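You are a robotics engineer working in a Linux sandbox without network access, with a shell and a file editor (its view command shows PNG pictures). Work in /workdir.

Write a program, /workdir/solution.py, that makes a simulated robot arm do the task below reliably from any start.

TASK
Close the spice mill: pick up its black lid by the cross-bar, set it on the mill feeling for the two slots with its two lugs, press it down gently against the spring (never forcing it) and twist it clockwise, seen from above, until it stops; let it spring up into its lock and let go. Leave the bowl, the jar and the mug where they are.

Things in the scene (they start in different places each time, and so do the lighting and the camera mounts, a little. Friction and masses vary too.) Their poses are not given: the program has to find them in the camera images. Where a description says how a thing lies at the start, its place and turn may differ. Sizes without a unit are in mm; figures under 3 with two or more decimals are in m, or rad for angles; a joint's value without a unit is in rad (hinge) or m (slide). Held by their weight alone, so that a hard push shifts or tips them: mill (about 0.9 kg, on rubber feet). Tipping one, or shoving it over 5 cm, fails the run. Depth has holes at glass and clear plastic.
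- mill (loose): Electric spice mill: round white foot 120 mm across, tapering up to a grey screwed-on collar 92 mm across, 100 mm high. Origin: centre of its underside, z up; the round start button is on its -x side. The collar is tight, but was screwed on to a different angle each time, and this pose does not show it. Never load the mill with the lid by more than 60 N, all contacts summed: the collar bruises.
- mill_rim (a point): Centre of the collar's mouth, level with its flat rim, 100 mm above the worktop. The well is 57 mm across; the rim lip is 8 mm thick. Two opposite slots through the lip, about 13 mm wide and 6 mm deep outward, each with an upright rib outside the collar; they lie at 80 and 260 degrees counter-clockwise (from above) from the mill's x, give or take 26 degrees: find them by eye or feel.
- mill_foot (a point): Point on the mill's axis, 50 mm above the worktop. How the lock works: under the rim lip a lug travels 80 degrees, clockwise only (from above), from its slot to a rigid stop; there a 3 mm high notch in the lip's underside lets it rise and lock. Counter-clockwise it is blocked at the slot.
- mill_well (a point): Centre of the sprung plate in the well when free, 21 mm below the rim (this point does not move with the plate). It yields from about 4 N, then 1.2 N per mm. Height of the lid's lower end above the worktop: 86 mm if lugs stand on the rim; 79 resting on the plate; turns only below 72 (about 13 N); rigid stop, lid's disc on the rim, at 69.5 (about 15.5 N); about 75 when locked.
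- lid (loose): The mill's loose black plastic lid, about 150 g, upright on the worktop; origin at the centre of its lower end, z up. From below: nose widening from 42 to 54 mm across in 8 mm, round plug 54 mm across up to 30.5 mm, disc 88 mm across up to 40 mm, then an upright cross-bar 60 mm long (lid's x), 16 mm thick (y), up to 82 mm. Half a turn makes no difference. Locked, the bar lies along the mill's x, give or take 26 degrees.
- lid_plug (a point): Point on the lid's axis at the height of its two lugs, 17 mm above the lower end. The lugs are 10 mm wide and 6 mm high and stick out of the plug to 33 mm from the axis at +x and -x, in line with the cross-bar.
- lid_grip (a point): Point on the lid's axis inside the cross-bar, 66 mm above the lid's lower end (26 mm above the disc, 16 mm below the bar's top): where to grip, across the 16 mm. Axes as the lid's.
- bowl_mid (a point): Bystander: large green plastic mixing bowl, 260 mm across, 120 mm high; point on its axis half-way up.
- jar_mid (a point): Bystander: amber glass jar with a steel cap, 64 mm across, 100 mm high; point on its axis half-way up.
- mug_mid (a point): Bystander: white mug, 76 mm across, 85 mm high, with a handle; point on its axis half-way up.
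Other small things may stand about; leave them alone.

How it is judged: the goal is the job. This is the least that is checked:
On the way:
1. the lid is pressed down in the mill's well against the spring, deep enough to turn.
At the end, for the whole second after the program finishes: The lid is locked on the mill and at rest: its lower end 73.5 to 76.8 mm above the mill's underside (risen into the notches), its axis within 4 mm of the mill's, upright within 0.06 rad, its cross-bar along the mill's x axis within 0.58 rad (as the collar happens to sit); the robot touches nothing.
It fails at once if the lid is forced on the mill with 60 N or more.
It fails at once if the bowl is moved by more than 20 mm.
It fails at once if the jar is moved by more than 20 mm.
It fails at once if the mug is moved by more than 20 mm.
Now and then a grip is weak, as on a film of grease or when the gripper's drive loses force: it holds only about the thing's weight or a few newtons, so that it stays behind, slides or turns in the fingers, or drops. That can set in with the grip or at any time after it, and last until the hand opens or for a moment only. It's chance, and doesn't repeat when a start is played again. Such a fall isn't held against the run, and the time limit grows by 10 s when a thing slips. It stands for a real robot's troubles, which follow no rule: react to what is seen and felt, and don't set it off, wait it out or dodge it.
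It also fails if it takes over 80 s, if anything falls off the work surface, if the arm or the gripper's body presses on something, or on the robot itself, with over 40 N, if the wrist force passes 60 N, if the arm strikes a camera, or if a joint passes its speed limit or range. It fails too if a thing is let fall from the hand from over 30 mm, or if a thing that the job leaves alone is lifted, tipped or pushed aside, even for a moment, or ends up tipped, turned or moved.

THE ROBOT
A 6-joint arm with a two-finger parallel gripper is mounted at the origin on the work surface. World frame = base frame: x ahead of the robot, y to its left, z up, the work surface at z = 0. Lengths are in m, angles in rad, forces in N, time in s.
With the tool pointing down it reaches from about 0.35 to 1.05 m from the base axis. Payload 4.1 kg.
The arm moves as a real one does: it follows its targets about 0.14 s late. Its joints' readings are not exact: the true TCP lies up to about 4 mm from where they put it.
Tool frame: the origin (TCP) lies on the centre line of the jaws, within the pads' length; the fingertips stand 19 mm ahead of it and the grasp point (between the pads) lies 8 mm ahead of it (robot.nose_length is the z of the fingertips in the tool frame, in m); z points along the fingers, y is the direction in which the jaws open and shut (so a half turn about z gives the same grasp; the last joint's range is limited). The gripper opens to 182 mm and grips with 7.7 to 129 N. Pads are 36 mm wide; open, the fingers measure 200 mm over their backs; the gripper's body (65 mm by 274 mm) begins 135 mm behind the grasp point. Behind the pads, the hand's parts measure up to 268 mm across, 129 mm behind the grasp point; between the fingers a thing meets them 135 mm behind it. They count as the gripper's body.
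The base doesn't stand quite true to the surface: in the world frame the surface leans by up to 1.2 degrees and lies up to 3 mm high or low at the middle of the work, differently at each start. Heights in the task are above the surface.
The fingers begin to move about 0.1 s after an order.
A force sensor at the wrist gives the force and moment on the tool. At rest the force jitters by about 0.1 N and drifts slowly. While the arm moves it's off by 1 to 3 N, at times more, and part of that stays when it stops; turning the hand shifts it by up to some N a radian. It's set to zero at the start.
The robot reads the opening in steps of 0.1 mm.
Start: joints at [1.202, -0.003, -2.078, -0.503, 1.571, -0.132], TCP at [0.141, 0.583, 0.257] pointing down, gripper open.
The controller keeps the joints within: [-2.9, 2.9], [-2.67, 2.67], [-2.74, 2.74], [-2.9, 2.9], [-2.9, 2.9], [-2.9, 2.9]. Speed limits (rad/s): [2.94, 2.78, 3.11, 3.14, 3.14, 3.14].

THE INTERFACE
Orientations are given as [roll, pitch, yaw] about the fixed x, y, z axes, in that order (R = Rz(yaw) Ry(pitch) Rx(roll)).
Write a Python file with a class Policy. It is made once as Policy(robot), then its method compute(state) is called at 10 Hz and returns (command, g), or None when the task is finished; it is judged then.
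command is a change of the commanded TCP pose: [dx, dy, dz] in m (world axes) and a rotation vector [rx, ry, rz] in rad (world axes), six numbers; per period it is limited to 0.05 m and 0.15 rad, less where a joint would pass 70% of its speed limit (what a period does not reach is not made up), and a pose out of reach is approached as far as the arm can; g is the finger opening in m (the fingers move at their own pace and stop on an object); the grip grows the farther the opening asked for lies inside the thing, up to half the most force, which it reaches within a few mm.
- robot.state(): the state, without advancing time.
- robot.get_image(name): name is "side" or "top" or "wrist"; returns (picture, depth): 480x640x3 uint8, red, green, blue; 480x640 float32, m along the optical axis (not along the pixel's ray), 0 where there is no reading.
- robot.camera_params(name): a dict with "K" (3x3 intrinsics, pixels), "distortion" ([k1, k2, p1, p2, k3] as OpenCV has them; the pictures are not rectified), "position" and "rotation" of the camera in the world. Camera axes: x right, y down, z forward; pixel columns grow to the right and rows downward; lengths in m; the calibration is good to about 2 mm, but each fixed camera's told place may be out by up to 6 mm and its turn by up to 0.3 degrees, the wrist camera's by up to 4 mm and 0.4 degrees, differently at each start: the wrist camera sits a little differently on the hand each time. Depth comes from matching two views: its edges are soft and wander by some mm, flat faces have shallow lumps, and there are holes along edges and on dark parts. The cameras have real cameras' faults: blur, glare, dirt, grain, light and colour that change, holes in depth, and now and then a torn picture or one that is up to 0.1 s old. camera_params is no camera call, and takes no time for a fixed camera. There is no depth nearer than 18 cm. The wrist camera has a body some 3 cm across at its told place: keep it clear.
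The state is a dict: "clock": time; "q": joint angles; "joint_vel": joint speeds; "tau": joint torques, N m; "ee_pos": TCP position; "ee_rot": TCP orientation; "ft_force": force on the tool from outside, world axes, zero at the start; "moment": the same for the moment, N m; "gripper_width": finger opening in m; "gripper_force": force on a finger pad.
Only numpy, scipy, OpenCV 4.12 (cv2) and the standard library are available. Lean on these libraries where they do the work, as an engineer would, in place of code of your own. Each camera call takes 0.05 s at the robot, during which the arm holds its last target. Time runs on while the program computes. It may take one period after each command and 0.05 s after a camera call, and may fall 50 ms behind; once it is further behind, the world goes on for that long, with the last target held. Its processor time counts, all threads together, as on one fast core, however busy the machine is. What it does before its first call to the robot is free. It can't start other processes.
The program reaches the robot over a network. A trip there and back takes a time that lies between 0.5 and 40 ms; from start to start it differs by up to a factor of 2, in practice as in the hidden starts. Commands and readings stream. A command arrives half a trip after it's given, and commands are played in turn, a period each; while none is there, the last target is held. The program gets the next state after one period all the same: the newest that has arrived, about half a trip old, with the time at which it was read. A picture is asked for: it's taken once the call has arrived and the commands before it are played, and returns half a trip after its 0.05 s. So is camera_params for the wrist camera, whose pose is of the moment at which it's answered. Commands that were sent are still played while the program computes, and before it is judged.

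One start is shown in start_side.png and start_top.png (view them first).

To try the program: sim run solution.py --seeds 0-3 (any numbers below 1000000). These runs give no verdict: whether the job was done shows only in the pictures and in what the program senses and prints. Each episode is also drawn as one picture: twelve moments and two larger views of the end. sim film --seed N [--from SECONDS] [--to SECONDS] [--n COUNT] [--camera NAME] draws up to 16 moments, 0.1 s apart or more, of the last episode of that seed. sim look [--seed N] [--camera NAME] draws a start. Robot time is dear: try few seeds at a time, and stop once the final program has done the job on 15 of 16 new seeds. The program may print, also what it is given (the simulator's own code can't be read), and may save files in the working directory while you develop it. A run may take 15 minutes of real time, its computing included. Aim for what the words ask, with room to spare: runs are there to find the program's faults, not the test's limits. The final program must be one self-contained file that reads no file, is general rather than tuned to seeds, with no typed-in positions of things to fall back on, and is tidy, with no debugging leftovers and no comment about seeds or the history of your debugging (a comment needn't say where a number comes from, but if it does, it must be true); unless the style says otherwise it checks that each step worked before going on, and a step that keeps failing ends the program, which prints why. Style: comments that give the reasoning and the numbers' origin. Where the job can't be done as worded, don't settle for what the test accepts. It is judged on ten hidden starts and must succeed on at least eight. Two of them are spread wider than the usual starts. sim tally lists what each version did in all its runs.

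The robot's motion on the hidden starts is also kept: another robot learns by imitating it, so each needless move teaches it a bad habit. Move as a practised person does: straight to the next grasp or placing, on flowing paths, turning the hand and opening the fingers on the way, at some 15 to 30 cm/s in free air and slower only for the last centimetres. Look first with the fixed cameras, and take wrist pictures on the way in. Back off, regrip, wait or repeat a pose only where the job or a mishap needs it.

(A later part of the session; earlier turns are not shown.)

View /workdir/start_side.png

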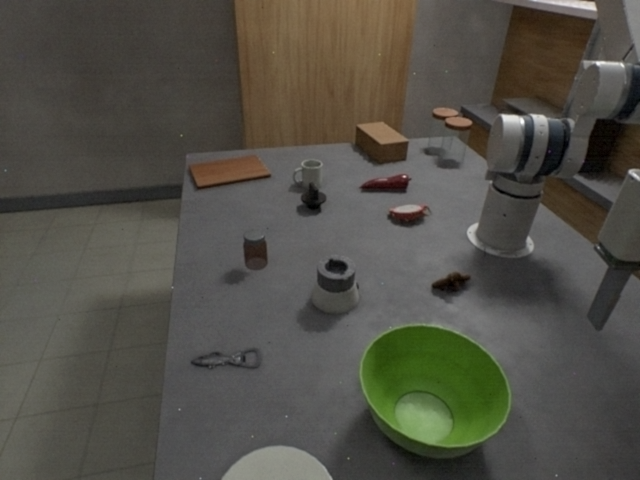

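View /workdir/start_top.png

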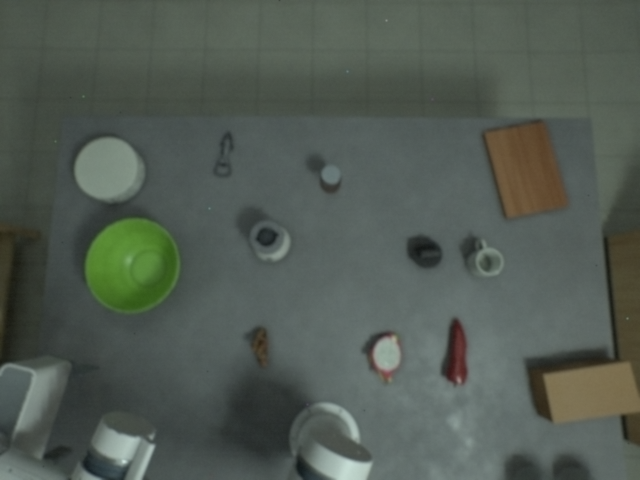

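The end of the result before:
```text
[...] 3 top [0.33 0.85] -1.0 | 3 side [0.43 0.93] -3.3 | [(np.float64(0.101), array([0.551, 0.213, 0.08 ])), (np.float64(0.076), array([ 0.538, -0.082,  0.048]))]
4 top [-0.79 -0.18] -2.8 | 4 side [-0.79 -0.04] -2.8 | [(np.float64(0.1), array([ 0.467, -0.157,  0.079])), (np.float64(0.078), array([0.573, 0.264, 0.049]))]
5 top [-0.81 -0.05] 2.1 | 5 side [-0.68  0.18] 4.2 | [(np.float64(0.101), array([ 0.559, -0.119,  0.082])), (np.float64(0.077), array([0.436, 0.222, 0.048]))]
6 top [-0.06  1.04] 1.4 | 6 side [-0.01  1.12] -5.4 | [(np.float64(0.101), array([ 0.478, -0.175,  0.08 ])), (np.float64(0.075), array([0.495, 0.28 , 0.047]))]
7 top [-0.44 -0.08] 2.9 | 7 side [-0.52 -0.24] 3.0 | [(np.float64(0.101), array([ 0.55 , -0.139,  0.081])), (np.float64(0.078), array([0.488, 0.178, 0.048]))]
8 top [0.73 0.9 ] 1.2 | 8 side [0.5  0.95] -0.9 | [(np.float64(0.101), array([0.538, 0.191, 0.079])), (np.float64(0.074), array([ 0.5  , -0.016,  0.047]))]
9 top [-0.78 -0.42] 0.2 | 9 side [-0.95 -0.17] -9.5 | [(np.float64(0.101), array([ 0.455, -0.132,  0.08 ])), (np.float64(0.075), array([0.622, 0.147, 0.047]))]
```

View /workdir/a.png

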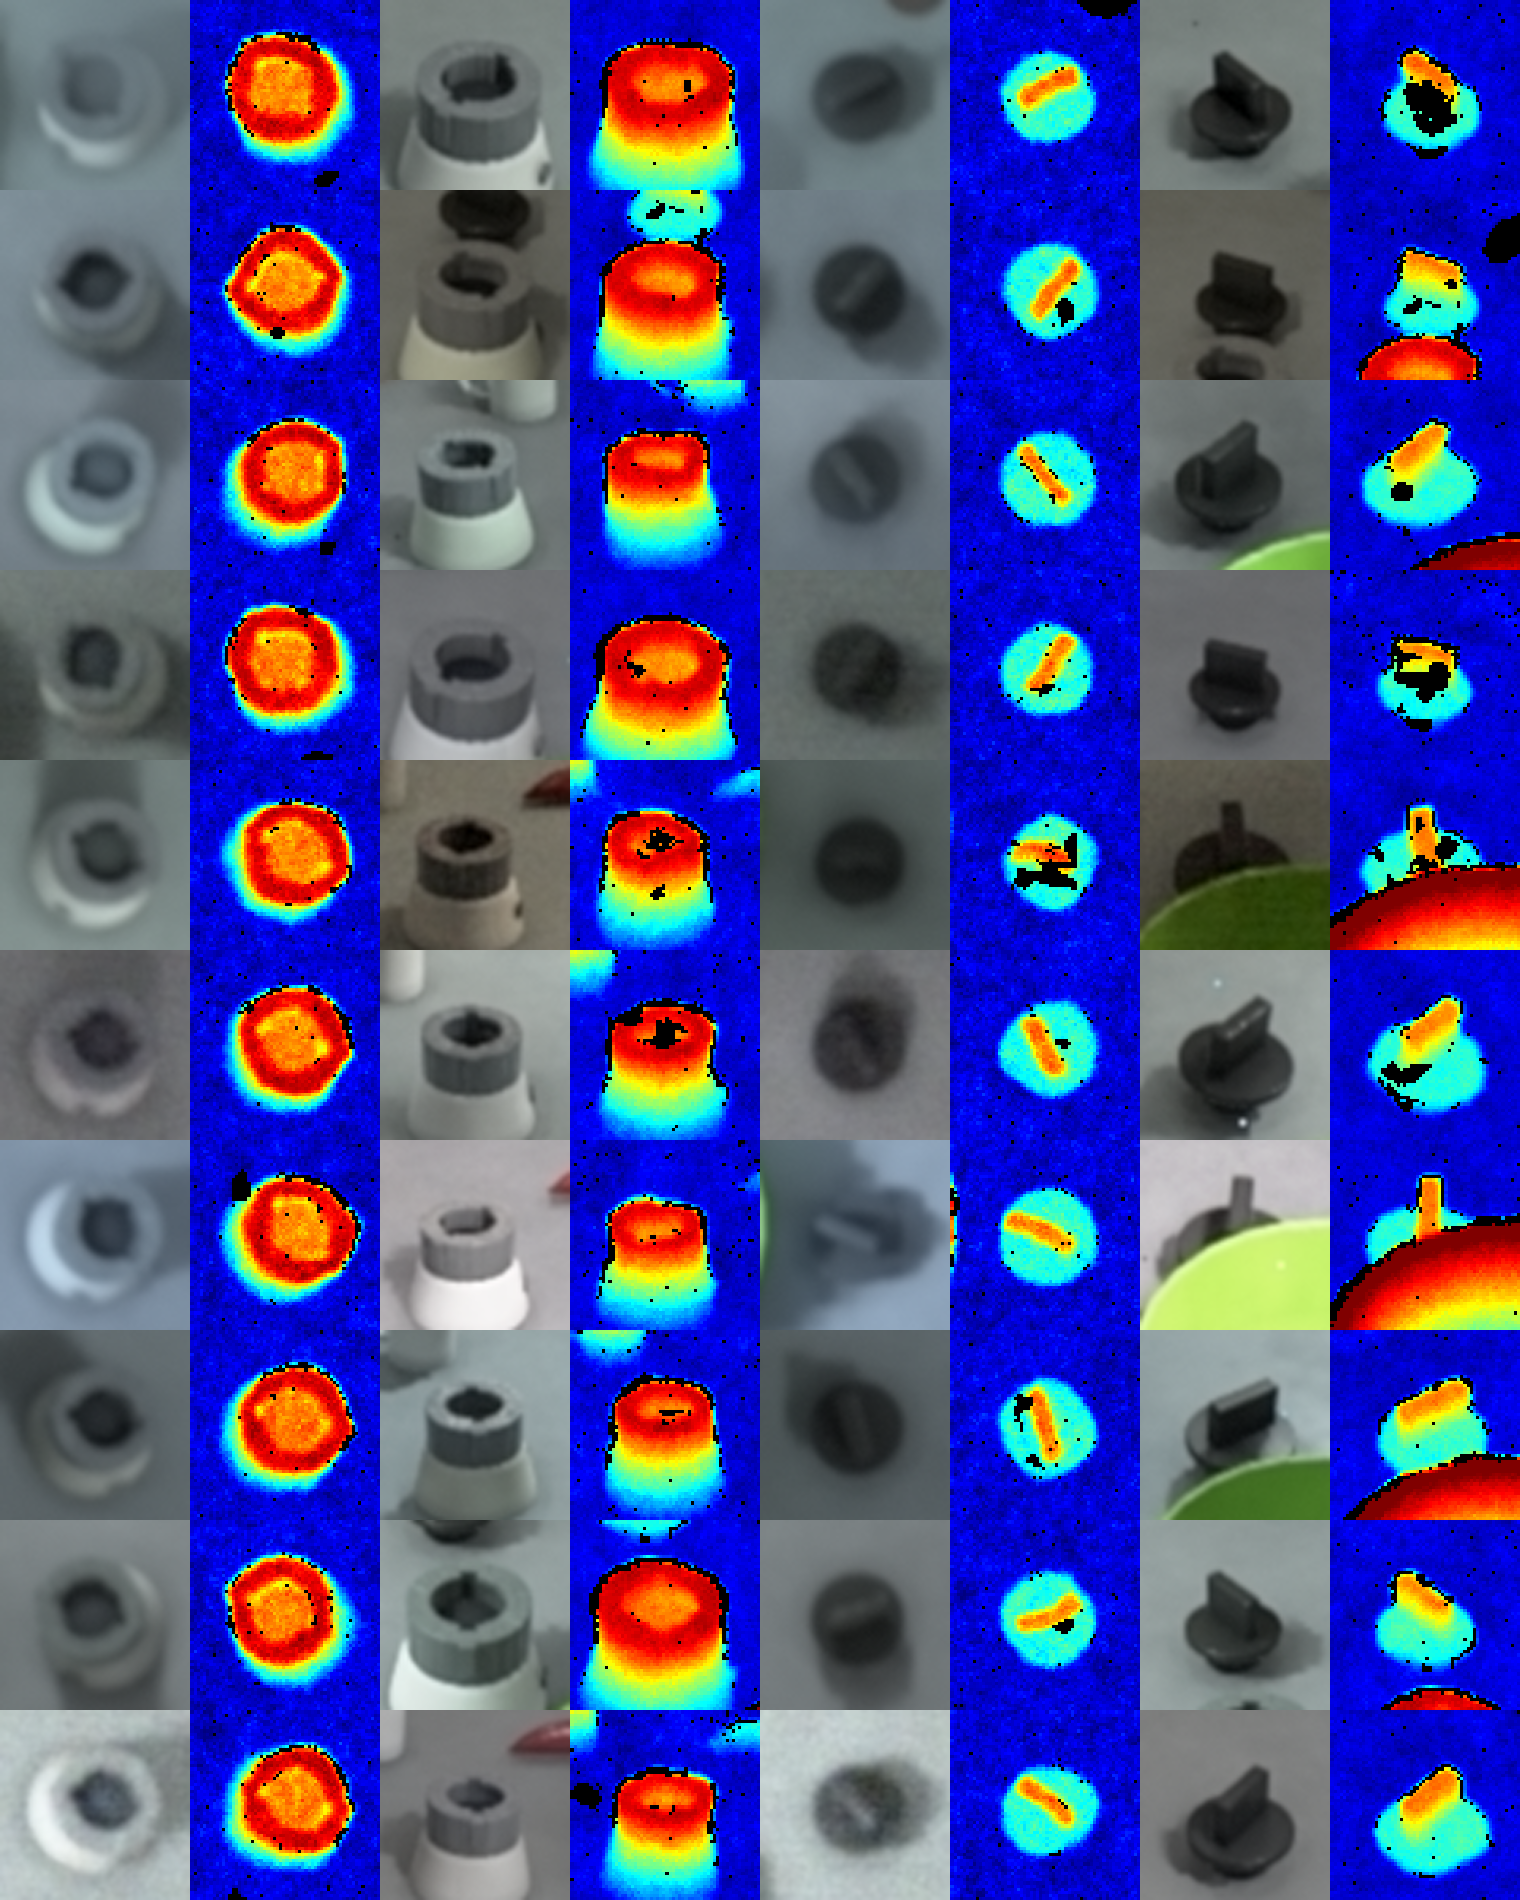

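```bash
cd /workdir; mkdir -p ex; cat > ex1.py <<'E'
import numpy as np, cv2, pickle, os
from scipy.spatial.transform import Rotation as Rot
from scipy import ndimage as ndi
def cloud(depth,p):
    v,u=np.mgrid[:480,:640]
    n=cv2.undistortPoints(np.stack([u,v],-1).reshape(-1,1,2).astype(np.float32),p['K'],p['distortion']).reshape(480,640,2)
    r=np.dstack([n,np.ones((480,640))])
    return (r*depth[...,None])@Rot.from_euler('xyz',p['rotation']).as_matrix().T+p['position']
def plane(P):
    c=np.array([0,0,np.median(P[:,2])]);A=np.c_[P[:,:2],np.ones(len(P))]
    for t in [.025,.012,.006,.004]:
        k=abs(A@c-P[:,2])<t; c=np.linalg.lstsq(A[k],P[k,2],rcond=None)[0]
    return c
class Policy:
    def __init__(s, robot):
        s.r=robot; s.gen=None; s.log=[]; s.pics=[]; s.tag=''
    def compute(s, st):
        s.st=st
        if s.gen is None:
            s.p=st['ee_pos'].copy(); s.R=Rot.from_euler('xyz',st['ee_rot']); s.g=.182; s.gen=s.run()
        s.log.append((s.tag,st,s.p.copy(),s.R.as_euler('xyz')))
        c=next(s.gen,None)
        if c is None: pickle.dump((s.log,s.pics),open('ex/e%d.pkl'%len(os.listdir('ex')),'wb'))
        return c
    def step(s,p,R):
        c=np.r_[p-s.p,(R*s.R.inv()).as_rotvec()]; s.p=p.copy(); s.R=R; return c,s.g
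    def pic(s,n='wrist'):
        t0=s.r.state(); a=s.r.get_image(n); t1=s.r.state(); p=s.r.camera_params(n); t2=s.r.state()
        s.pics.append((s.tag,n,a,p,t0,t1,t2)); print(s.tag,n,s.st['clock'],t0['clock'],t1['clock'],t2['clock']); return a,p
    def down(s,yaw): return s.L*Rot.from_euler('xyz',[np.pi,0,yaw])
    def go(s,p,yaw,T,pics=()):
        p=np.array(p); p=p+[0,0,s.c@[p[0],p[1],1]]; p0,R0=s.p,s.R; rv=(s.down(yaw)*R0.inv()).as_rotvec(); n=int(T*10)
        for i in range(1,n+1):
            u=i/n; u=u*u*(3-2*u)
            if i in pics: s.pic()
            yield s.step(p0+(p-p0)*u,Rot.from_rotvec(rv*u)*R0)
    def wait(s,n):
        for i in range(n): yield s.step(s.p,s.R)
    def run(s):
        s.pic()
        (im,de),p=s.pic('top'); s.pic('side')
        P=cloud(de,p);ok=(de>0)&(P[...,0]>.2)&(P[...,0]<.85)&(abs(P[...,1])<.6)
        c=s.c=plane(P[ok][::7]);P[...,2]-=P[...,0]*c[0]+P[...,1]*c[1]+c[2]
        s.L=Rot.from_rotvec([c[1],-c[0],0])
        m=(P[...,2]>.025)&(de>0)&(P[...,0]>.4)&(P[...,0]<.75)&(abs(P[...,1])<.32)
        l,k=ndi.label(m);out=[]
        for j in range(1,k+1):
            q=P[l==j]
            if 200<len(q)<1500 and im[l==j][:,1].mean()<1.2*im[l==j][:,0].mean(): out.append((np.percentile(q[:,2],90),q))
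        out.sort(key=lambda a:-a[0])
        q=out[0][1]; mill=q[q[:,2]>.09].mean(0)[:2]
        q=out[-1][1]; q=q[q[:,2]>.065][:,:2]; lid=q.mean(0); v=np.linalg.svd(q-lid)[2][0]; yaw=(np.arctan2(v[1],v[0])-.8+np.pi/2)%np.pi-np.pi/2+.8
        print(mill,lid,yaw,c)
        s.g=.07; s.tag='tomill'
        yield from s.go([*mill,.2],1.4,2.5,(12,16,20,23))
        yield from s.wait(5); s.tag='mill'; s.pic()
        s.tag='tolid'
        yield from s.go([*lid,.16],yaw,1.6,(8,12,15))
        yield from s.wait(5); s.tag='lid'; s.pic()
        yield from s.go([*lid,.068],yaw,1.,(7,))
        yield from s.wait(3); s.tag='grip'; s.pic(); s.g=0.
        yield from s.wait(10); s.pic(); s.tag='lift'
        yield from s.go([*lid,.2],yaw,1.); s.pic()
        yield from s.go([mill[0],mill[1]-.09,.2],1.4,1.5,(8,12)); yield from s.wait(4); s.tag='pre'; s.pic()
        yield from s.go([*mill,.18],1.4,1.); yield from s.wait(4); s.pic(); s.tag='down'
        f0=s.st['ft_force'].copy()
        for i in range(60):
            f=s.st['ft_force']-f0
            if f[2]>14: break
            yield s.step(s.p+[0,0,-.002 if s.p[2]>.163 else -.0005]+np.r_[f[:2],0]*3e-5,s.R)
        yield from s.wait(6); s.pic(); s.pic('side')
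E
sim run ex1.py --seeds 0-0; ls pics; cat > show.py <<'E'
import pickle,sys,numpy as np
np.set_printoptions(precision=2,suppress=True,linewidth=200)
log,pics=pickle.load(open(sys.argv[1],'rb'))
for tag,st,p,e in log:
    print('%-7s %.2f'%(tag,st['clock']),p*1e3,(st['ee_pos']-p)*1e3,'yaw %.1f %.1f'%(np.degrees(e[2]),np.degrees(st['ee_rot'][2])),st['ft_force'],st['moment'],'%.1f %.1f'%(st['gripper_width']*1e3,st['gripper_force']))
E
python3 show.py ex/e0.pkl
```

```text
seed 0: ran (16.83 s, 0.05 s of it while the program computed)
  peaks (forces smoothed over 0.04 s; joint_speed as a share of its limit): {'wrist_N': 16.04, 'joint_speed': 0.25}
  printed:
     wrist 0.0 0.0 0.05 0.05
     top 0.0 0.05 0.1083 0.1083
     side 0.0 0.1083 0.1583 0.1583
    [0.5770775  0.17461056] [0.68533811 0.00593474] 2.026726164963602 [-0.00124444  0.0131953   0.00378702]
    tomill wrist 1.3083 1.3083 1.3583 1.3583
    tomill wrist 1.7583 1.7583 1.8167 1.8167
    tomill wrist 2.2167 2.2167 2.2667 2.2667
    tomill wrist 2.5667 2.5667 2.625 2.625
    mill wrist 3.425 3.425 3.475 3.475
    tolid wrist 4.175 4.175 4.2333 4.2333
    tolid wrist 4.6333 4.6333 4.6833 4.6833
    tolid wrist 4.9833 4.9833 5.0333 5.0417
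    lid wrist 5.7417 5.7417 5.7917 5.7917
    lid wrist 6.3917 6.3917 6.4417 6.45
    grip wrist 7.15 7.15 7.2 7.2
    grip wrist 8.2 8.2 8.25 8.2583
    lift wrist 9.2583 9.2583 9.3083 9.3083
    lift wrist 10.0083 10.0083 10.0583 10.0667
    lift wrist 10.4667 10.4667 10.5167 10.5167
    pre wrist 11.3167 11.3167 11.3667 11.3667
    pre wrist 12.7667 12.7667 12.825 12.825
    down wrist 15.425 15.425 15.475 15.475
    down side 15.425 15.475 15.5333 15.5333
seed 0 drawn, picture: /workdir/pics/film_11_0.png
1 run
film_11_0.png
        0.00 [141.15 582.71 256.77] [0. 0. 0.] yaw 76.4 76.4 [0. 0. 0.] [-0. -0.  0.] 182.1 0.0
tomill  0.31 [143.19 580.8  256.53] [-2.04  1.9   0.24] yaw 76.4 76.4 [ 0.05 -0.06 -0.04] [-0.01  0.    0.  ] 182.1 0.0
tomill  0.41 [149.07 575.29 255.83] [-7.66  7.4   1.65] yaw 76.4 76.5 [-1.21  0.69  0.07] [0.09 0.08 0.  ] 166.7 0.0
tomill  0.51 [158.48 566.49 254.72] [-12.91  12.44   3.21] yaw 76.5 76.7 [-1.38  1.29  0.28] [0.12 0.08 0.  ] 142.9 0.0
tomill  0.61 [171.06 554.71 253.24] [-16.7   15.22   2.91] yaw 76.6 76.8 [-1.27  0.78  0.04] [0.05 0.07 0.01] 118.0 0.0
tomill  0.71 [186.49 540.26 251.42] [-19.48  18.05   3.  ] yaw 76.8 76.8 [-1.57  0.25  0.21] [ 0.05  0.05 -0.  ] 93.1 0.0
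tomill  0.81 [204.43 523.47 249.31] [-22.31  20.96   3.42] yaw 76.9 76.9 [-1.44  0.15 -0.27] [ 0.01  0.05 -0.  ] 73.6 0.0
tomill  0.91 [224.54 504.64 246.93] [-25.16  23.87   3.94] yaw 77.1 77.0 [-0.82 -0.06 -0.88] [ 0.02  0.05 -0.01] 70.4 0.0
tomill  1.01 [246.5  484.08 244.35] [-27.7   26.35   4.33] yaw 77.3 77.2 [-0.    0.82 -0.48] [0.03 0.05 0.02] 70.1 0.0
tomill  1.11 [269.96 462.12 241.58] [-29.8   28.38   4.65] yaw 77.5 77.4 [-0.32  0.93 -0.46] [ 0.02  0.01 -0.01] 70.0 0.0
tomill  1.21 [294.6  439.06 238.68] [-31.43  29.98   4.92] yaw 77.7 77.6 [ 0.45  1.34 -0.45] [0.   0.03 0.  ] 70.0 0.0
tomill  1.31 [320.07 415.21 235.67] [-32.61  31.13   5.13] yaw 78.0 77.9 [-2.04  0.85 -0.7 ] [ 0.01  0.04 -0.  ] 70.0 0.0
tomill  1.46 [346.04 390.89 232.61] [-27.05  25.35   4.39] yaw 78.2 77.9 [-0.74  0.26 -0.7 ] [ 0.02  0.08 -0.01] 70.0 0.0
tomill  1.56 [372.18 366.42 229.53] [-32.29  30.69   5.27] yaw 78.4 78.3 [-1.67  1.72 -0.17] [0.09 0.08 0.  ] 70.0 0.0
tomill  1.66 [398.16 342.11 226.47] [-33.32  31.84   7.02] yaw 78.6 78.6 [ 0.1  -0.12  0.48] [-0.06  0.01  0.  ] 70.0 0.0
tomill  1.76 [423.63 318.26 223.46] [-32.98  31.88   8.8 ] yaw 78.9 78.7 [-0.26  0.95 -0.15] [ 0.02 -0.01  0.01] 70.0 0.0
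tomill  1.92 [448.27 295.2  220.56] [-27.56  21.82   4.39] yaw 79.1 78.7 [0.27 0.73 0.46] [ 0.02  0.05 -0.01] 70.0 0.0
tomill  2.02 [471.73 273.23 217.79] [-34.73  25.4    2.21] yaw 79.3 79.2 [-1.31  0.52 -0.55] [0.03 0.13 0.01] 70.0 0.0
tomill  2.12 [493.69 252.68 215.2 ] [-34.73  25.11   1.91] yaw 79.5 79.3 [-1.03 -0.13  0.64] [-0.03  0.03  0.01] 70.0 0.0
tomill  2.22 [513.8  233.85 212.83] [-32.5   23.24   1.89] yaw 79.7 79.5 [-1.16 -0.9   0.03] [-0.06 -0.02  0.01] 70.0 0.0
tomill  2.37 [531.74 217.05 210.72] [-24.83  15.27   0.56] yaw 79.8 79.5 [-0.92  0.1  -0.78] [-0.01  0.01 -0.  ] 70.0 0.0
tomill  2.47 [547.17 202.61 208.9 ] [-26.06  16.51   0.97] yaw 79.9 79.8 [-0.64  0.81  0.  ] [0.01 0.03 0.01] 70.0 0.0
tomill  2.57 [559.75 190.83 207.42] [-23.35  14.26   0.95] yaw 80.1 79.9 [ 0.25 -0.28  0.32] [-0.05 -0.04 -0.03] 70.0 0.0
tomill  2.73 [569.15 182.03 206.31] [-14.07   7.82   0.49] yaw 80.1 79.9 [ 0.06  0.37 -1.12] [-0.05  0.    0.01] 70.0 0.0
tomill  2.83 [575.04 176.52 205.61] [-10.86   7.45   1.21] yaw 80.2 80.1 [-0.28  0.31  0.35] [-0.04 -0.   -0.  ] 70.0 0.0
tomill  2.92 [577.08 174.61 205.37] [-5.35  3.9   1.03] yaw 80.2 80.1 [ 1.07 -0.35 -0.3 ] [-0.07 -0.06 -0.01] 70.0 0.0
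tomill  3.02 [577.08 174.61 205.37] [-1.51  0.88  0.44] yaw 80.2 80.1 [ 0.25 -0.58 -0.03] [-0.09 -0.04  0.01] 70.0 0.0
tomill  3.12 [577.08 174.61 205.37] [-0.5   0.24  0.34] yaw 80.2 80.2 [ 0.25  0.16 -0.55] [-0.05 -0.01  0.01] 70.0 0.0
tomill  3.23 [577.08 174.61 205.37] [-0.29  0.33  0.54] yaw 80.2 80.2 [ 0.01 -0.07 -0.18] [-0.04  0.01 -0.01] 70.0 0.0
tomill  3.33 [577.08 174.61 205.37] [-0.13  0.38  0.71] yaw 80.2 80.2 [-0.02  0.01 -0.19] [-0.03  0.01  0.01] 70.0 0.0
tomill  3.42 [577.08 174.61 205.37] [0.02 0.41 0.86] yaw 80.2 80.2 [-0.28  0.03 -0.15] [-0.04  0.01  0.02] 70.0 0.0
tolid   3.58 [578.29 172.72 204.9 ] [-1.    2.35  1.48] yaw 80.6 80.3 [-0.49  0.2   0.04] [-0.02  0.03 -0.  ] 70.0 0.0
tolid   3.67 [581.73 167.36 203.55] [-3.43  6.38  2.37] yaw 81.8 80.8 [-1.2   0.74 -0.07] [ 0.01  0.06 -0.01] 70.0 0.0
tolid   3.77 [587.07 159.04 201.46] [-5.87 10.2   3.3 ] yaw 83.5 81.7 [-0.58  0.16  0.39] [0.02 0.06 0.01] 70.0 0.0
tolid   3.88 [593.99 148.25 198.75] [-8.04 13.6   4.12] yaw 85.8 83.3 [-0.28  1.04  0.18] [ 0.02  0.06 -0.01] 70.0 0.0
tolid   3.98 [602.19 135.49 195.55] [-9.88 16.51  4.81] yaw 88.5 85.4 [-0.98  0.45 -0.18] [ 0.01  0.05 -0.  ] 70.0 0.0
tolid   4.08 [611.33 121.24 191.97] [-11.31  18.78   5.34] yaw 91.6 88.0 [-0.36 -0.    0.63] [-0.02  0.03  0.  ] 70.0 0.0
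tolid   4.17 [621.11 106.   188.14] [-12.32  20.37   5.69] yaw 94.8 90.9 [-0.92 -0.55  0.12] [-0.    0.05 -0.01] 70.0 0.0
tolid   4.33 [631.21  90.27 184.19] [-10.39  16.77   4.35] yaw 98.2 94.6 [-1.85  0.6  -0.24] [ 0.    0.07 -0.  ] 70.0 0.0
tolid   4.43 [641.3   74.54 180.24] [-12.65  20.6    5.67] yaw 101.5 97.5 [-1.95  0.93  0.08] [ 0.05  0.07 -0.02] 70.0 0.0
tolid   4.53 [651.08  59.3  176.42] [-12.74  21.08   5.96] yaw 104.8 100.7 [-0.72  1.13 -0.57] [-0.03  0.04 -0.01] 70.0 0.0
tolid   4.63 [660.23  45.06 172.84] [-12.14  20.01   5.49] yaw 107.8 103.8 [-0.75  0.25 -0.48] [-0.05  0.03 -0.01] 70.0 0.0
tolid   4.78 [668.42  32.29 169.63] [-8.89 14.3   3.58] yaw 110.5 107.4 [-2.05 -0.34 -0.45] [-0.03  0.06  0.  ] 70.0 0.0
tolid   4.88 [675.35  21.5  166.92] [-9.27 14.92  3.98] yaw 112.8 109.8 [-1.31 -0.38  0.47] [-0.03  0.06 -0.01] 70.0 0.0
tolid   4.98 [680.69  13.18 164.83] [-7.6  12.56  3.55] yaw 114.6 112.1 [-0.69 -0.65  0.47] [-0.09  0.03 -0.  ] 70.0 0.0
tolid   5.14 [684.12   7.83 163.49] [-3.82  6.19  1.57] yaw 115.7 114.3 [-2.55 -0.88 -1.54] [-0.07  0.05  0.01] 70.0 0.0
tolid   5.24 [685.34   5.93 163.01] [-2.4   4.01  1.28] yaw 116.1 115.3 [-1.44 -0.73 -0.17] [-0.08  0.03  0.01] 70.0 0.0
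tolid   5.34 [685.34   5.93 163.01] [-0.5   1.37  0.93] yaw 116.1 115.8 [-1.73 -0.23 -0.25] [-0.07  0.05 -0.01] 70.0 0.0
tolid   5.44 [685.34   5.93 163.01] [0.05 0.59 0.8 ] yaw 116.1 116.0 [-2.02 -0.32  0.07] [-0.08  0.04  0.01] 70.0 0.0
tolid   5.54 [685.34   5.93 163.01] [0.07 0.57 0.8 ] yaw 116.1 116.1 [-1.86 -0.26 -0.14] [-0.04  0.05 -0.01] 70.0 0.0
tolid   5.64 [685.34   5.93 163.01] [0.07 0.56 0.81] yaw 116.1 116.1 [-1.93 -0.16 -0.15] [-0.04  0.07 -0.01] 70.0 0.0
tolid   5.74 [685.34   5.93 163.01] [0.07 0.57 0.81] yaw 116.1 116.1 [-1.8  -0.17 -0.07] [-0.05  0.07  0.  ] 70.0 0.0
lid     5.89 [685.34   5.93 160.44] [0.2  0.55 3.33] yaw 116.1 116.1 [-2.2  -0.42 -0.24] [-0.04  0.08  0.  ] 70.0 0.0
lid     5.99 [685.34   5.93 153.44] [1.65 0.39 9.55] yaw 116.1 116.1 [-1.75  0.32  0.47] [-0.05  0.07  0.01] 70.0 0.0
lid     6.09 [685.34   5.93 143.14] [ 4.49  0.07 16.75] yaw 116.1 116.1 [-1.82  0.29 -0.05] [-0.04  0.1  -0.01] 70.0 0.0
lid     6.19 [685.34   5.93 130.63] [ 6.08 -0.11 21.23] yaw 116.1 116.1 [-1.45 -0.91  1.42] [-0.05  0.02  0.  ] 70.0 0.0
lid     6.29 [685.34   5.93 117.01] [ 3.61  0.17 20.39] yaw 116.1 116.1 [-2.66 -0.83  0.68] [-0.05  0.08  0.02] 70.0 0.0
lid     6.39 [685.34   5.93 103.4 ] [ 1.69  0.38 18.78] yaw 116.1 116.1 [-2.15 -0.46 -0.53] [-0.05  0.09  0.01] 70.0 0.0
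lid     6.55 [685.34   5.93  90.88] [ 0.37  0.54 12.65] yaw 116.1 116.1 [-2.96 -0.62 -0.73] [-0.04  0.11 -0.  ] 70.0 0.0
lid     6.65 [685.34   5.93  80.58] [ 1.33  0.43 14.94] yaw 116.1 116.1 [-1.14 -0.33  0.35] [-0.03  0.05  0.  ] 70.0 0.0
lid     6.75 [685.34   5.93  73.59] [ 0.8   0.48 11.53] yaw 116.1 116.1 [-1.93 -0.31 -0.14] [-0.05  0.08  0.01] 70.0 0.0
lid     6.85 [685.34   5.93  71.01] [-0.24  0.6   5.13] yaw 116.1 116.1 [-1.32 -0.12 -0.58] [-0.04  0.06 -0.02] 70.0 0.0
lid     6.95 [685.34   5.93  71.01] [-0.54  0.64  0.78] yaw 116.1 116.1 [-2.21 -0.17 -0.39] [-0.04  0.06  0.  ] 70.0 0.0
lid     7.05 [685.34   5.93  71.01] [-0.02  0.58  0.49] yaw 116.1 116.1 [-1.94 -0.43  0.28] [-0.05  0.07  0.01] 70.0 0.0
lid     7.15 [685.34   5.93  71.01] [0.22 0.55 0.67] yaw 116.1 116.1 [-2.15 -0.02  0.01] [-0.05  0.07 -0.01] 70.0 0.0
grip    7.30 [685.34   5.93  71.01] [0.25 0.55 0.69] yaw 116.1 116.1 [-1.99  0.04 -0.05] [-0.06  0.06 -0.01] 70.0 0.0
grip    7.40 [685.34   5.93  71.01] [0.25 0.55 0.68] yaw 116.1 116.1 [-1.9  -0.01 -0.09] [-0.03  0.04  0.01] 54.5 0.0
grip    7.50 [685.34   5.93  71.01] [0.25 0.55 0.69] yaw 116.1 116.1 [-1.87 -0.07 -0.1 ] [-0.07  0.05 -0.01] 30.7 0.0
grip    7.60 [685.34   5.93  71.01] [0.27 0.54 0.7 ] yaw 116.1 116.1 [-1.33 -0.18 -0.68] [-0.11 -0.02  0.01] 15.7 64.5
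grip    7.70 [685.34   5.93  71.01] [0.26 0.55 0.69] yaw 116.1 116.1 [-1.75  0.08 -0.3 ] [-0.03  0.02 -0.02] 15.7 64.5
grip    7.80 [685.34   5.93  71.01] [0.26 0.55 0.69] yaw 116.1 116.1 [-1.6   0.18 -0.33] [-0.01  0.05 -0.01] 15.7 64.5
grip    7.90 [685.34   5.93  71.01] [0.26 0.55 0.69] yaw 116.1 116.1 [-1.75  0.18 -0.39] [-0.06  0.03 -0.02] 15.7 64.5
grip    8.00 [685.34   5.93  71.01] [0.26 0.55 0.69] yaw 116.1 116.1 [-1.68  0.19 -0.31] [-0.04  0.04  0.01] 15.7 64.5
grip    8.10 [685.34   5.93  71.01] [0.26 0.54 0.7 ] yaw 116.1 116.1 [-1.56  0.28 -0.24] [-0.04  0.04 -0.01] 15.7 64.5
grip    8.20 [685.34   5.93  71.01] [0.26 0.55 0.7 ] yaw 116.1 116.1 [-1.6   0.1  -0.35] [-0.04  0.04 -0.  ] 15.7 64.5
lift    8.36 [685.34   5.93  74.71] [ 0.26  0.55 -3.  ] yaw 116.1 116.1 [-1.69  0.05 -0.32] [-0.03  0.05 -0.  ] 15.7 64.5
lift    8.46 [685.34   5.93  84.74] [  0.11   0.56 -12.  ] yaw 116.1 116.1 [-0.99 -0.15 -1.7 ] [-0.07 -0.09  0.  ] 15.7 64.5
lift    8.56 [685.34   5.93  99.52] [ -2.96   0.9  -21.38] yaw 116.1 116.1 [-1.87 -0.4  -2.95] [-0.04  0.03 -0.  ] 15.7 64.5
lift    8.66 [685.34   5.93 117.48] [ -5.84   1.23 -27.39] yaw 116.1 116.1 [-2.55 -1.44 -3.57] [-0.05  0.13  0.01] 15.7 64.5
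lift    8.76 [685.34   5.93 137.01] [ -5.81   1.22 -29.72] yaw 116.1 116.1 [-0.56  0.14 -2.2 ] [-0.07  0.06  0.  ] 15.7 64.5
lift    8.86 [685.34   5.93 156.55] [ -5.03   1.14 -29.86] yaw 116.1 116.1 [-2.31 -0.22 -2.76] [-0.06  0.03 -0.  ] 15.7 64.5
lift    8.96 [685.34   5.93 174.5 ] [ -4.53   1.08 -28.18] yaw 116.1 116.1 [-2.26 -1.16 -1.68] [-0.05  0.05  0.01] 15.7 64.5
lift    9.06 [685.34   5.93 189.28] [ -4.12   1.04 -24.4 ] yaw 116.1 116.1 [-2.84 -0.6  -0.98] [-0.03  0.08  0.02] 15.7 64.5
lift    9.16 [685.34   5.93 199.32] [ -3.69   1.   -18.44] yaw 116.1 116.1 [-1.45  0.   -0.73] [-0.03  0.04  0.01] 15.7 64.5
lift    9.26 [685.34   5.93 203.01] [ -3.13   0.93 -10.19] yaw 116.1 116.1 [-1.96 -0.16 -0.53] [-0.03  0.08 -0.  ] 15.7 64.5
lift    9.41 [683.96   6.94 203.03] [ 0.17 -0.29 -1.37] yaw 115.7 116.1 [-1.87 -0.22 -0.74] [-0.04  0.01  0.02] 15.7 64.5
lift    9.51 [680.08   9.76 203.07] [ 3.73 -3.07 -0.5 ] yaw 114.4 115.8 [-1.98 -0.12 -2.84] [-0.05  0.07  0.  ] 15.7 64.5
lift    9.61 [674.08  14.12 203.13] [ 9.97 -7.47  2.86] yaw 112.4 114.4 [ 0.1  -0.71  0.1 ] [-0.08 -0.11 -0.01] 15.7 64.5
lift    9.71 [666.35  19.74 203.22] [ 12.9  -12.54   3.88] yaw 109.8 112.4 [-1.41 -0.25 -1.76] [-0.06 -0.    0.01] 15.7 64.5
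lift    9.81 [657.27  26.33 203.32] [ 13.46 -16.1    2.73] yaw 106.8 109.8 [-1.27 -0.83 -1.66] [-0.12 -0.01 -0.  ] 15.7 64.5
lift    9.91 [647.23  33.63 203.43] [ 14.34 -17.43   2.16] yaw 103.5 106.9 [-1.42  0.37 -2.22] [-0.07  0.02 -0.01] 15.7 64.5
lift    10.01 [636.61  41.34 203.54] [ 15.51 -18.05   2.31] yaw 100.0 103.7 [-1.95  0.8  -2.88] [-0.06  0.01  0.01] 15.7 64.5
lift    10.17 [625.8   49.2  203.66] [ 13.05 -15.95   2.63] yaw 96.4 99.6 [-1.19  0.66 -2.16] [-0.06 -0.    0.01] 15.7 64.5
lift    10.27 [615.19  56.92 203.77] [ 15.78 -17.62   2.58] yaw 92.9 96.5 [-1.32 -0.55 -2.2 ] [-0.09 -0.04 -0.  ] 15.7 64.5
lift    10.37 [605.15  64.21 203.88] [ 15.62 -17.47   2.34] yaw 89.5 93.2 [-0.8  -0.55 -2.46] [-0.02  0.05  0.02] 15.7 64.5
lift    10.47 [596.07  70.81 203.98] [ 14.58 -16.54   2.44] yaw 86.5 89.9 [-0.11  0.85 -1.87] [-0.01  0.02  0.01] 15.7 64.5
lift    10.62 [588.34  76.43 204.06] [ 10.73 -13.42   2.79] yaw 83.9 86.3 [-0.39 -0.39 -1.63] [-0.04  0.04 -0.  ] 15.7 64.5
lift    10.72 [582.34  80.79 204.13] [ 10.75 -13.2    2.76] yaw 82.0 84.0 [-0.39 -0.29 -0.4 ] [-0.04  0.02  0.01] 15.7 64.5
lift    10.82 [578.46  83.61 204.17] [  8.45 -11.5    2.62] yaw 80.7 82.1 [-0.98 -0.52 -1.66] [-0.03  0.05  0.02] 15.7 64.5
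lift    10.92 [577.08  84.61 204.19] [ 5.41 -8.97  2.78] yaw 80.2 80.7 [-0.11 -0.11 -1.99] [-0.04  0.08 -0.01] 15.7 64.5
lift    11.02 [577.08  84.61 204.19] [ 2.84 -5.54  2.5 ] yaw 80.2 80.1 [-0.3   0.03 -1.63] [-0.02  0.06  0.01] 15.7 64.5
lift    11.12 [577.08  84.61 204.19] [ 1.3  -2.88  1.56] yaw 80.2 80.0 [-0.91 -0.15 -2.22] [-0.02  0.03  0.01] 15.7 64.5
lift    11.22 [577.08  84.61 204.19] [ 0.72 -1.25  1.1 ] yaw 80.2 80.1 [-0.84  0.43 -2.52] [-0.03  0.02  0.02] 15.7 64.5
lift    11.32 [577.08  84.61 204.19] [ 0.47 -0.34  0.92] yaw 80.2 80.2 [-0.78 -0.07 -2.02] [-0.01  0.02  0.01] 15.7 64.5
pre     11.47 [577.08  87.13 203.66] [ 0.28 -2.06  1.29] yaw 80.2 80.2 [-0.63 -0.24 -2.37] [-0.07  0.03  0.02] 15.7 64.5
pre     11.57 [577.08  93.97 202.23] [ 0.43 -6.79  3.06] yaw 80.2 80.2 [-0.4  -0.34 -2.06] [-0.11  0.   -0.  ] 15.7 64.5
pre     11.67 [577.08 104.05 200.12] [  0.7  -11.34   5.83] yaw 80.2 80.1 [-0.26 -1.1  -0.88] [-0.13  0.   -0.01] 15.7 64.5
pre     11.77 [577.08 116.29 197.56] [  0.25 -14.48   6.37] yaw 80.2 80.1 [-0.39 -0.81 -1.22] [-0.1   0.02  0.01] 15.7 64.5
pre     11.87 [577.08 129.61 194.78] [ -1.08 -16.19   4.45] yaw 80.2 80.2 [-1.15 -0.3  -1.83] [-0.06  0.03  0.  ] 15.7 64.5
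pre     11.97 [577.08 142.93 191.99] [ -2.9  -16.61   1.83] yaw 80.2 80.2 [-0.12 -0.24 -2.32] [-0.05  0.    0.02] 15.7 64.5
pre     12.07 [577.08 155.17 189.44] [ -4.2  -15.72  -0.09] yaw 80.2 80.2 [-0.46  0.05 -2.86] [-0.03  0.06  0.01] 15.7 64.5
pre     12.17 [577.08 165.25 187.33] [ -2.64 -13.23   0.78] yaw 80.2 80.3 [-0.44  0.27 -2.71] [ 0.01 -0.01  0.01] 15.7 64.5
pre     12.27 [577.08 172.09 185.9 ] [-1.15 -9.36  1.48] yaw 80.2 80.3 [-0.72  1.16 -2.04] [ 0.06 -0.    0.01] 15.7 64.5
pre     12.37 [577.08 174.61 185.37] [-0.63 -4.23  0.96] yaw 80.2 80.3 [-0.3   1.17 -1.99] [ 0.04  0.01 -0.01] 15.7 64.5
pre     12.47 [577.08 174.61 185.37] [-0.46 -0.4   0.33] yaw 80.2 80.3 [-0.39  1.18 -1.87] [ 0.04 -0.01  0.  ] 15.7 64.5
pre     12.57 [577.08 174.61 185.37] [-0.21  0.46  0.44] yaw 80.2 80.3 [-0.05  0.68 -1.81] [-0.01  0.02 -0.01] 15.7 64.5
pre     12.67 [577.08 174.61 185.37] [-0.03  0.49  0.61] yaw 80.2 80.2 [-0.18  0.18 -1.79] [-0.03  0.01 -0.01] 15.7 64.5
pre     12.77 [577.08 174.61 185.37] [0.04 0.49 0.67] yaw 80.2 80.2 [-0.01  0.27 -1.72] [-0.04  0.    0.  ] 15.7 64.5
down    12.93 [577.08 174.61 183.37] [0.14 0.51 2.73] yaw 80.2 80.2 [-0.66 -0.02 -2.32] [-0.06  0.11 -0.01] 15.7 64.5
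down    13.03 [577.06 174.6  181.37] [1.29 0.7  4.61] yaw 80.2 80.2 [-0.01 -0.25 -1.57] [-0.05  0.01 -0.  ] 15.7 64.5
down    13.12 [577.06 174.59 179.37] [2.29 0.87 5.5 ] yaw 80.2 80.2 [-0.34  0.18 -1.37] [-0.04  0.01 -0.01] 15.7 64.5
down    13.22 [577.05 174.58 177.37] [3.4  1.05 6.37] yaw 80.2 80.2 [-0.43 -0.12 -1.75] [-0.05  0.05  0.  ] 15.7 64.5
down    13.32 [577.04 174.57 175.37] [4.26 1.19 7.13] yaw 80.2 80.2 [-0.08 -0.22 -1.19] [-0.03 -0.    0.01] 15.7 64.5
down    13.43 [577.03 174.56 173.37] [2.85 0.98 5.81] yaw 80.2 80.2 [-0.46  0.8  -1.41] [-0.04  0.04  0.  ] 15.7 64.5
down    13.53 [577.02 174.57 171.37] [1.37 0.73 4.39] yaw 80.2 80.2 [-0.71  0.66 -1.82] [-0.04  0.05 -0.01] 15.7 64.5
down    13.62 [577.   174.59 169.37] [0.78 0.62 3.81] yaw 80.2 80.2 [-0.46 -0.19 -2.15] [-0.05  0.01 -0.01] 15.7 64.5
down    13.72 [576.99 174.57 167.37] [0.64 0.59 3.7 ] yaw 80.2 80.2 [ 0.74 -0.39 -0.46] [-0.2  -0.35  0.01] 15.7 64.5
down    13.82 [577.01 174.55 165.37] [1.26 0.68 4.35] yaw 80.2 80.2 [ 2.68 -1.28  2.83] [-0.45 -0.93  0.01] 15.7 64.5
down    13.93 [577.09 174.51 163.37] [1.71 0.78 4.95] yaw 80.2 80.2 [ 4.37 -2.31  6.09] [-0.69 -1.45 -0.01] 15.7 64.5
down    14.03 [577.22 174.43 161.37] [1.94 0.89 5.28] yaw 80.2 80.2 [ 5.13 -2.33  7.12] [-0.77 -1.67 -0.01] 15.7 64.5
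down    14.12 [577.37 174.35 160.87] [0.75 0.9  2.86] yaw 80.2 80.2 [ 1.65  0.32 -1.94] [-0.22 -0.78  0.01] 15.7 64.5
down    14.22 [577.42 174.35 160.37] [0.02 0.76 1.36] yaw 80.2 80.2 [ 3.56 -0.31 -0.71] [-0.26 -1.24  0.  ] 15.7 64.5
down    14.32 [577.53 174.33 159.87] [0.03 0.8  1.36] yaw 80.2 80.2 [ 3.12 -0.72 -0.6 ] [-0.33 -1.06 -0.  ] 15.7 64.5
down    14.43 [577.63 174.31 159.37] [-0.03  0.83  1.43] yaw 80.2 80.2 [ 2.72 -0.78 -0.69] [-0.3  -0.98  0.01] 15.7 64.5
down    14.53 [577.71 174.27 158.87] [-0.09  0.87  1.41] yaw 80.2 80.2 [ 2.58 -0.7  -0.25] [-0.27 -0.94  0.  ] 15.7 64.5
down    14.62 [577.79 174.24 158.37] [0.13 0.98 1.72] yaw 80.2 80.2 [-2.28 -1.51  7.96] [-0.19  0.59  0.03] 15.7 64.5
down    14.72 [577.72 174.19 157.87] [0.57 1.11 2.18] yaw 80.2 80.2 [-3.78 -0.82 11.09] [-0.06  1.06  0.05] 15.7 64.5
down    14.82 [577.6  174.16 157.37] [1.07 1.21 2.66] yaw 80.2 80.2 [-4.5  -0.67 13.12] [-0.06  1.29  0.03] 15.7 64.5
down    14.93 [577.6  174.16 157.37] [1.39 1.26 2.64] yaw 80.2 80.2 [-4.75 -1.01 14.52] [-0.11  1.49  0.02] 15.7 64.5
down    15.03 [577.6  174.16 157.37] [1.51 1.28 2.63] yaw 80.2 80.2 [-5.36 -0.95 15.09] [-0.13  1.64  0.05] 15.7 64.5
down    15.12 [577.6  174.16 157.37] [1.52 1.28 2.64] yaw 80.2 80.2 [-5.58 -0.93 15.07] [-0.11  1.68  0.03] 15.7 64.5
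down    15.22 [577.6  174.16 157.37] [1.52 1.28 2.63] yaw 80.2 80.2 [-5.61 -0.92 15.13] [-0.14  1.69  0.05] 15.7 64.5
down    15.32 [577.6  174.16 157.37] [1.52 1.28 2.63] yaw 80.2 80.2 [-5.55 -0.95 14.96] [-0.15  1.69  0.05] 15.7 64.5
down    15.43 [577.6  174.16 157.37] [1.52 1.28 2.63] yaw 80.2 80.2 [-5.49 -1.   15.03] [-0.15  1.68  0.04] 15.7 64.5
```

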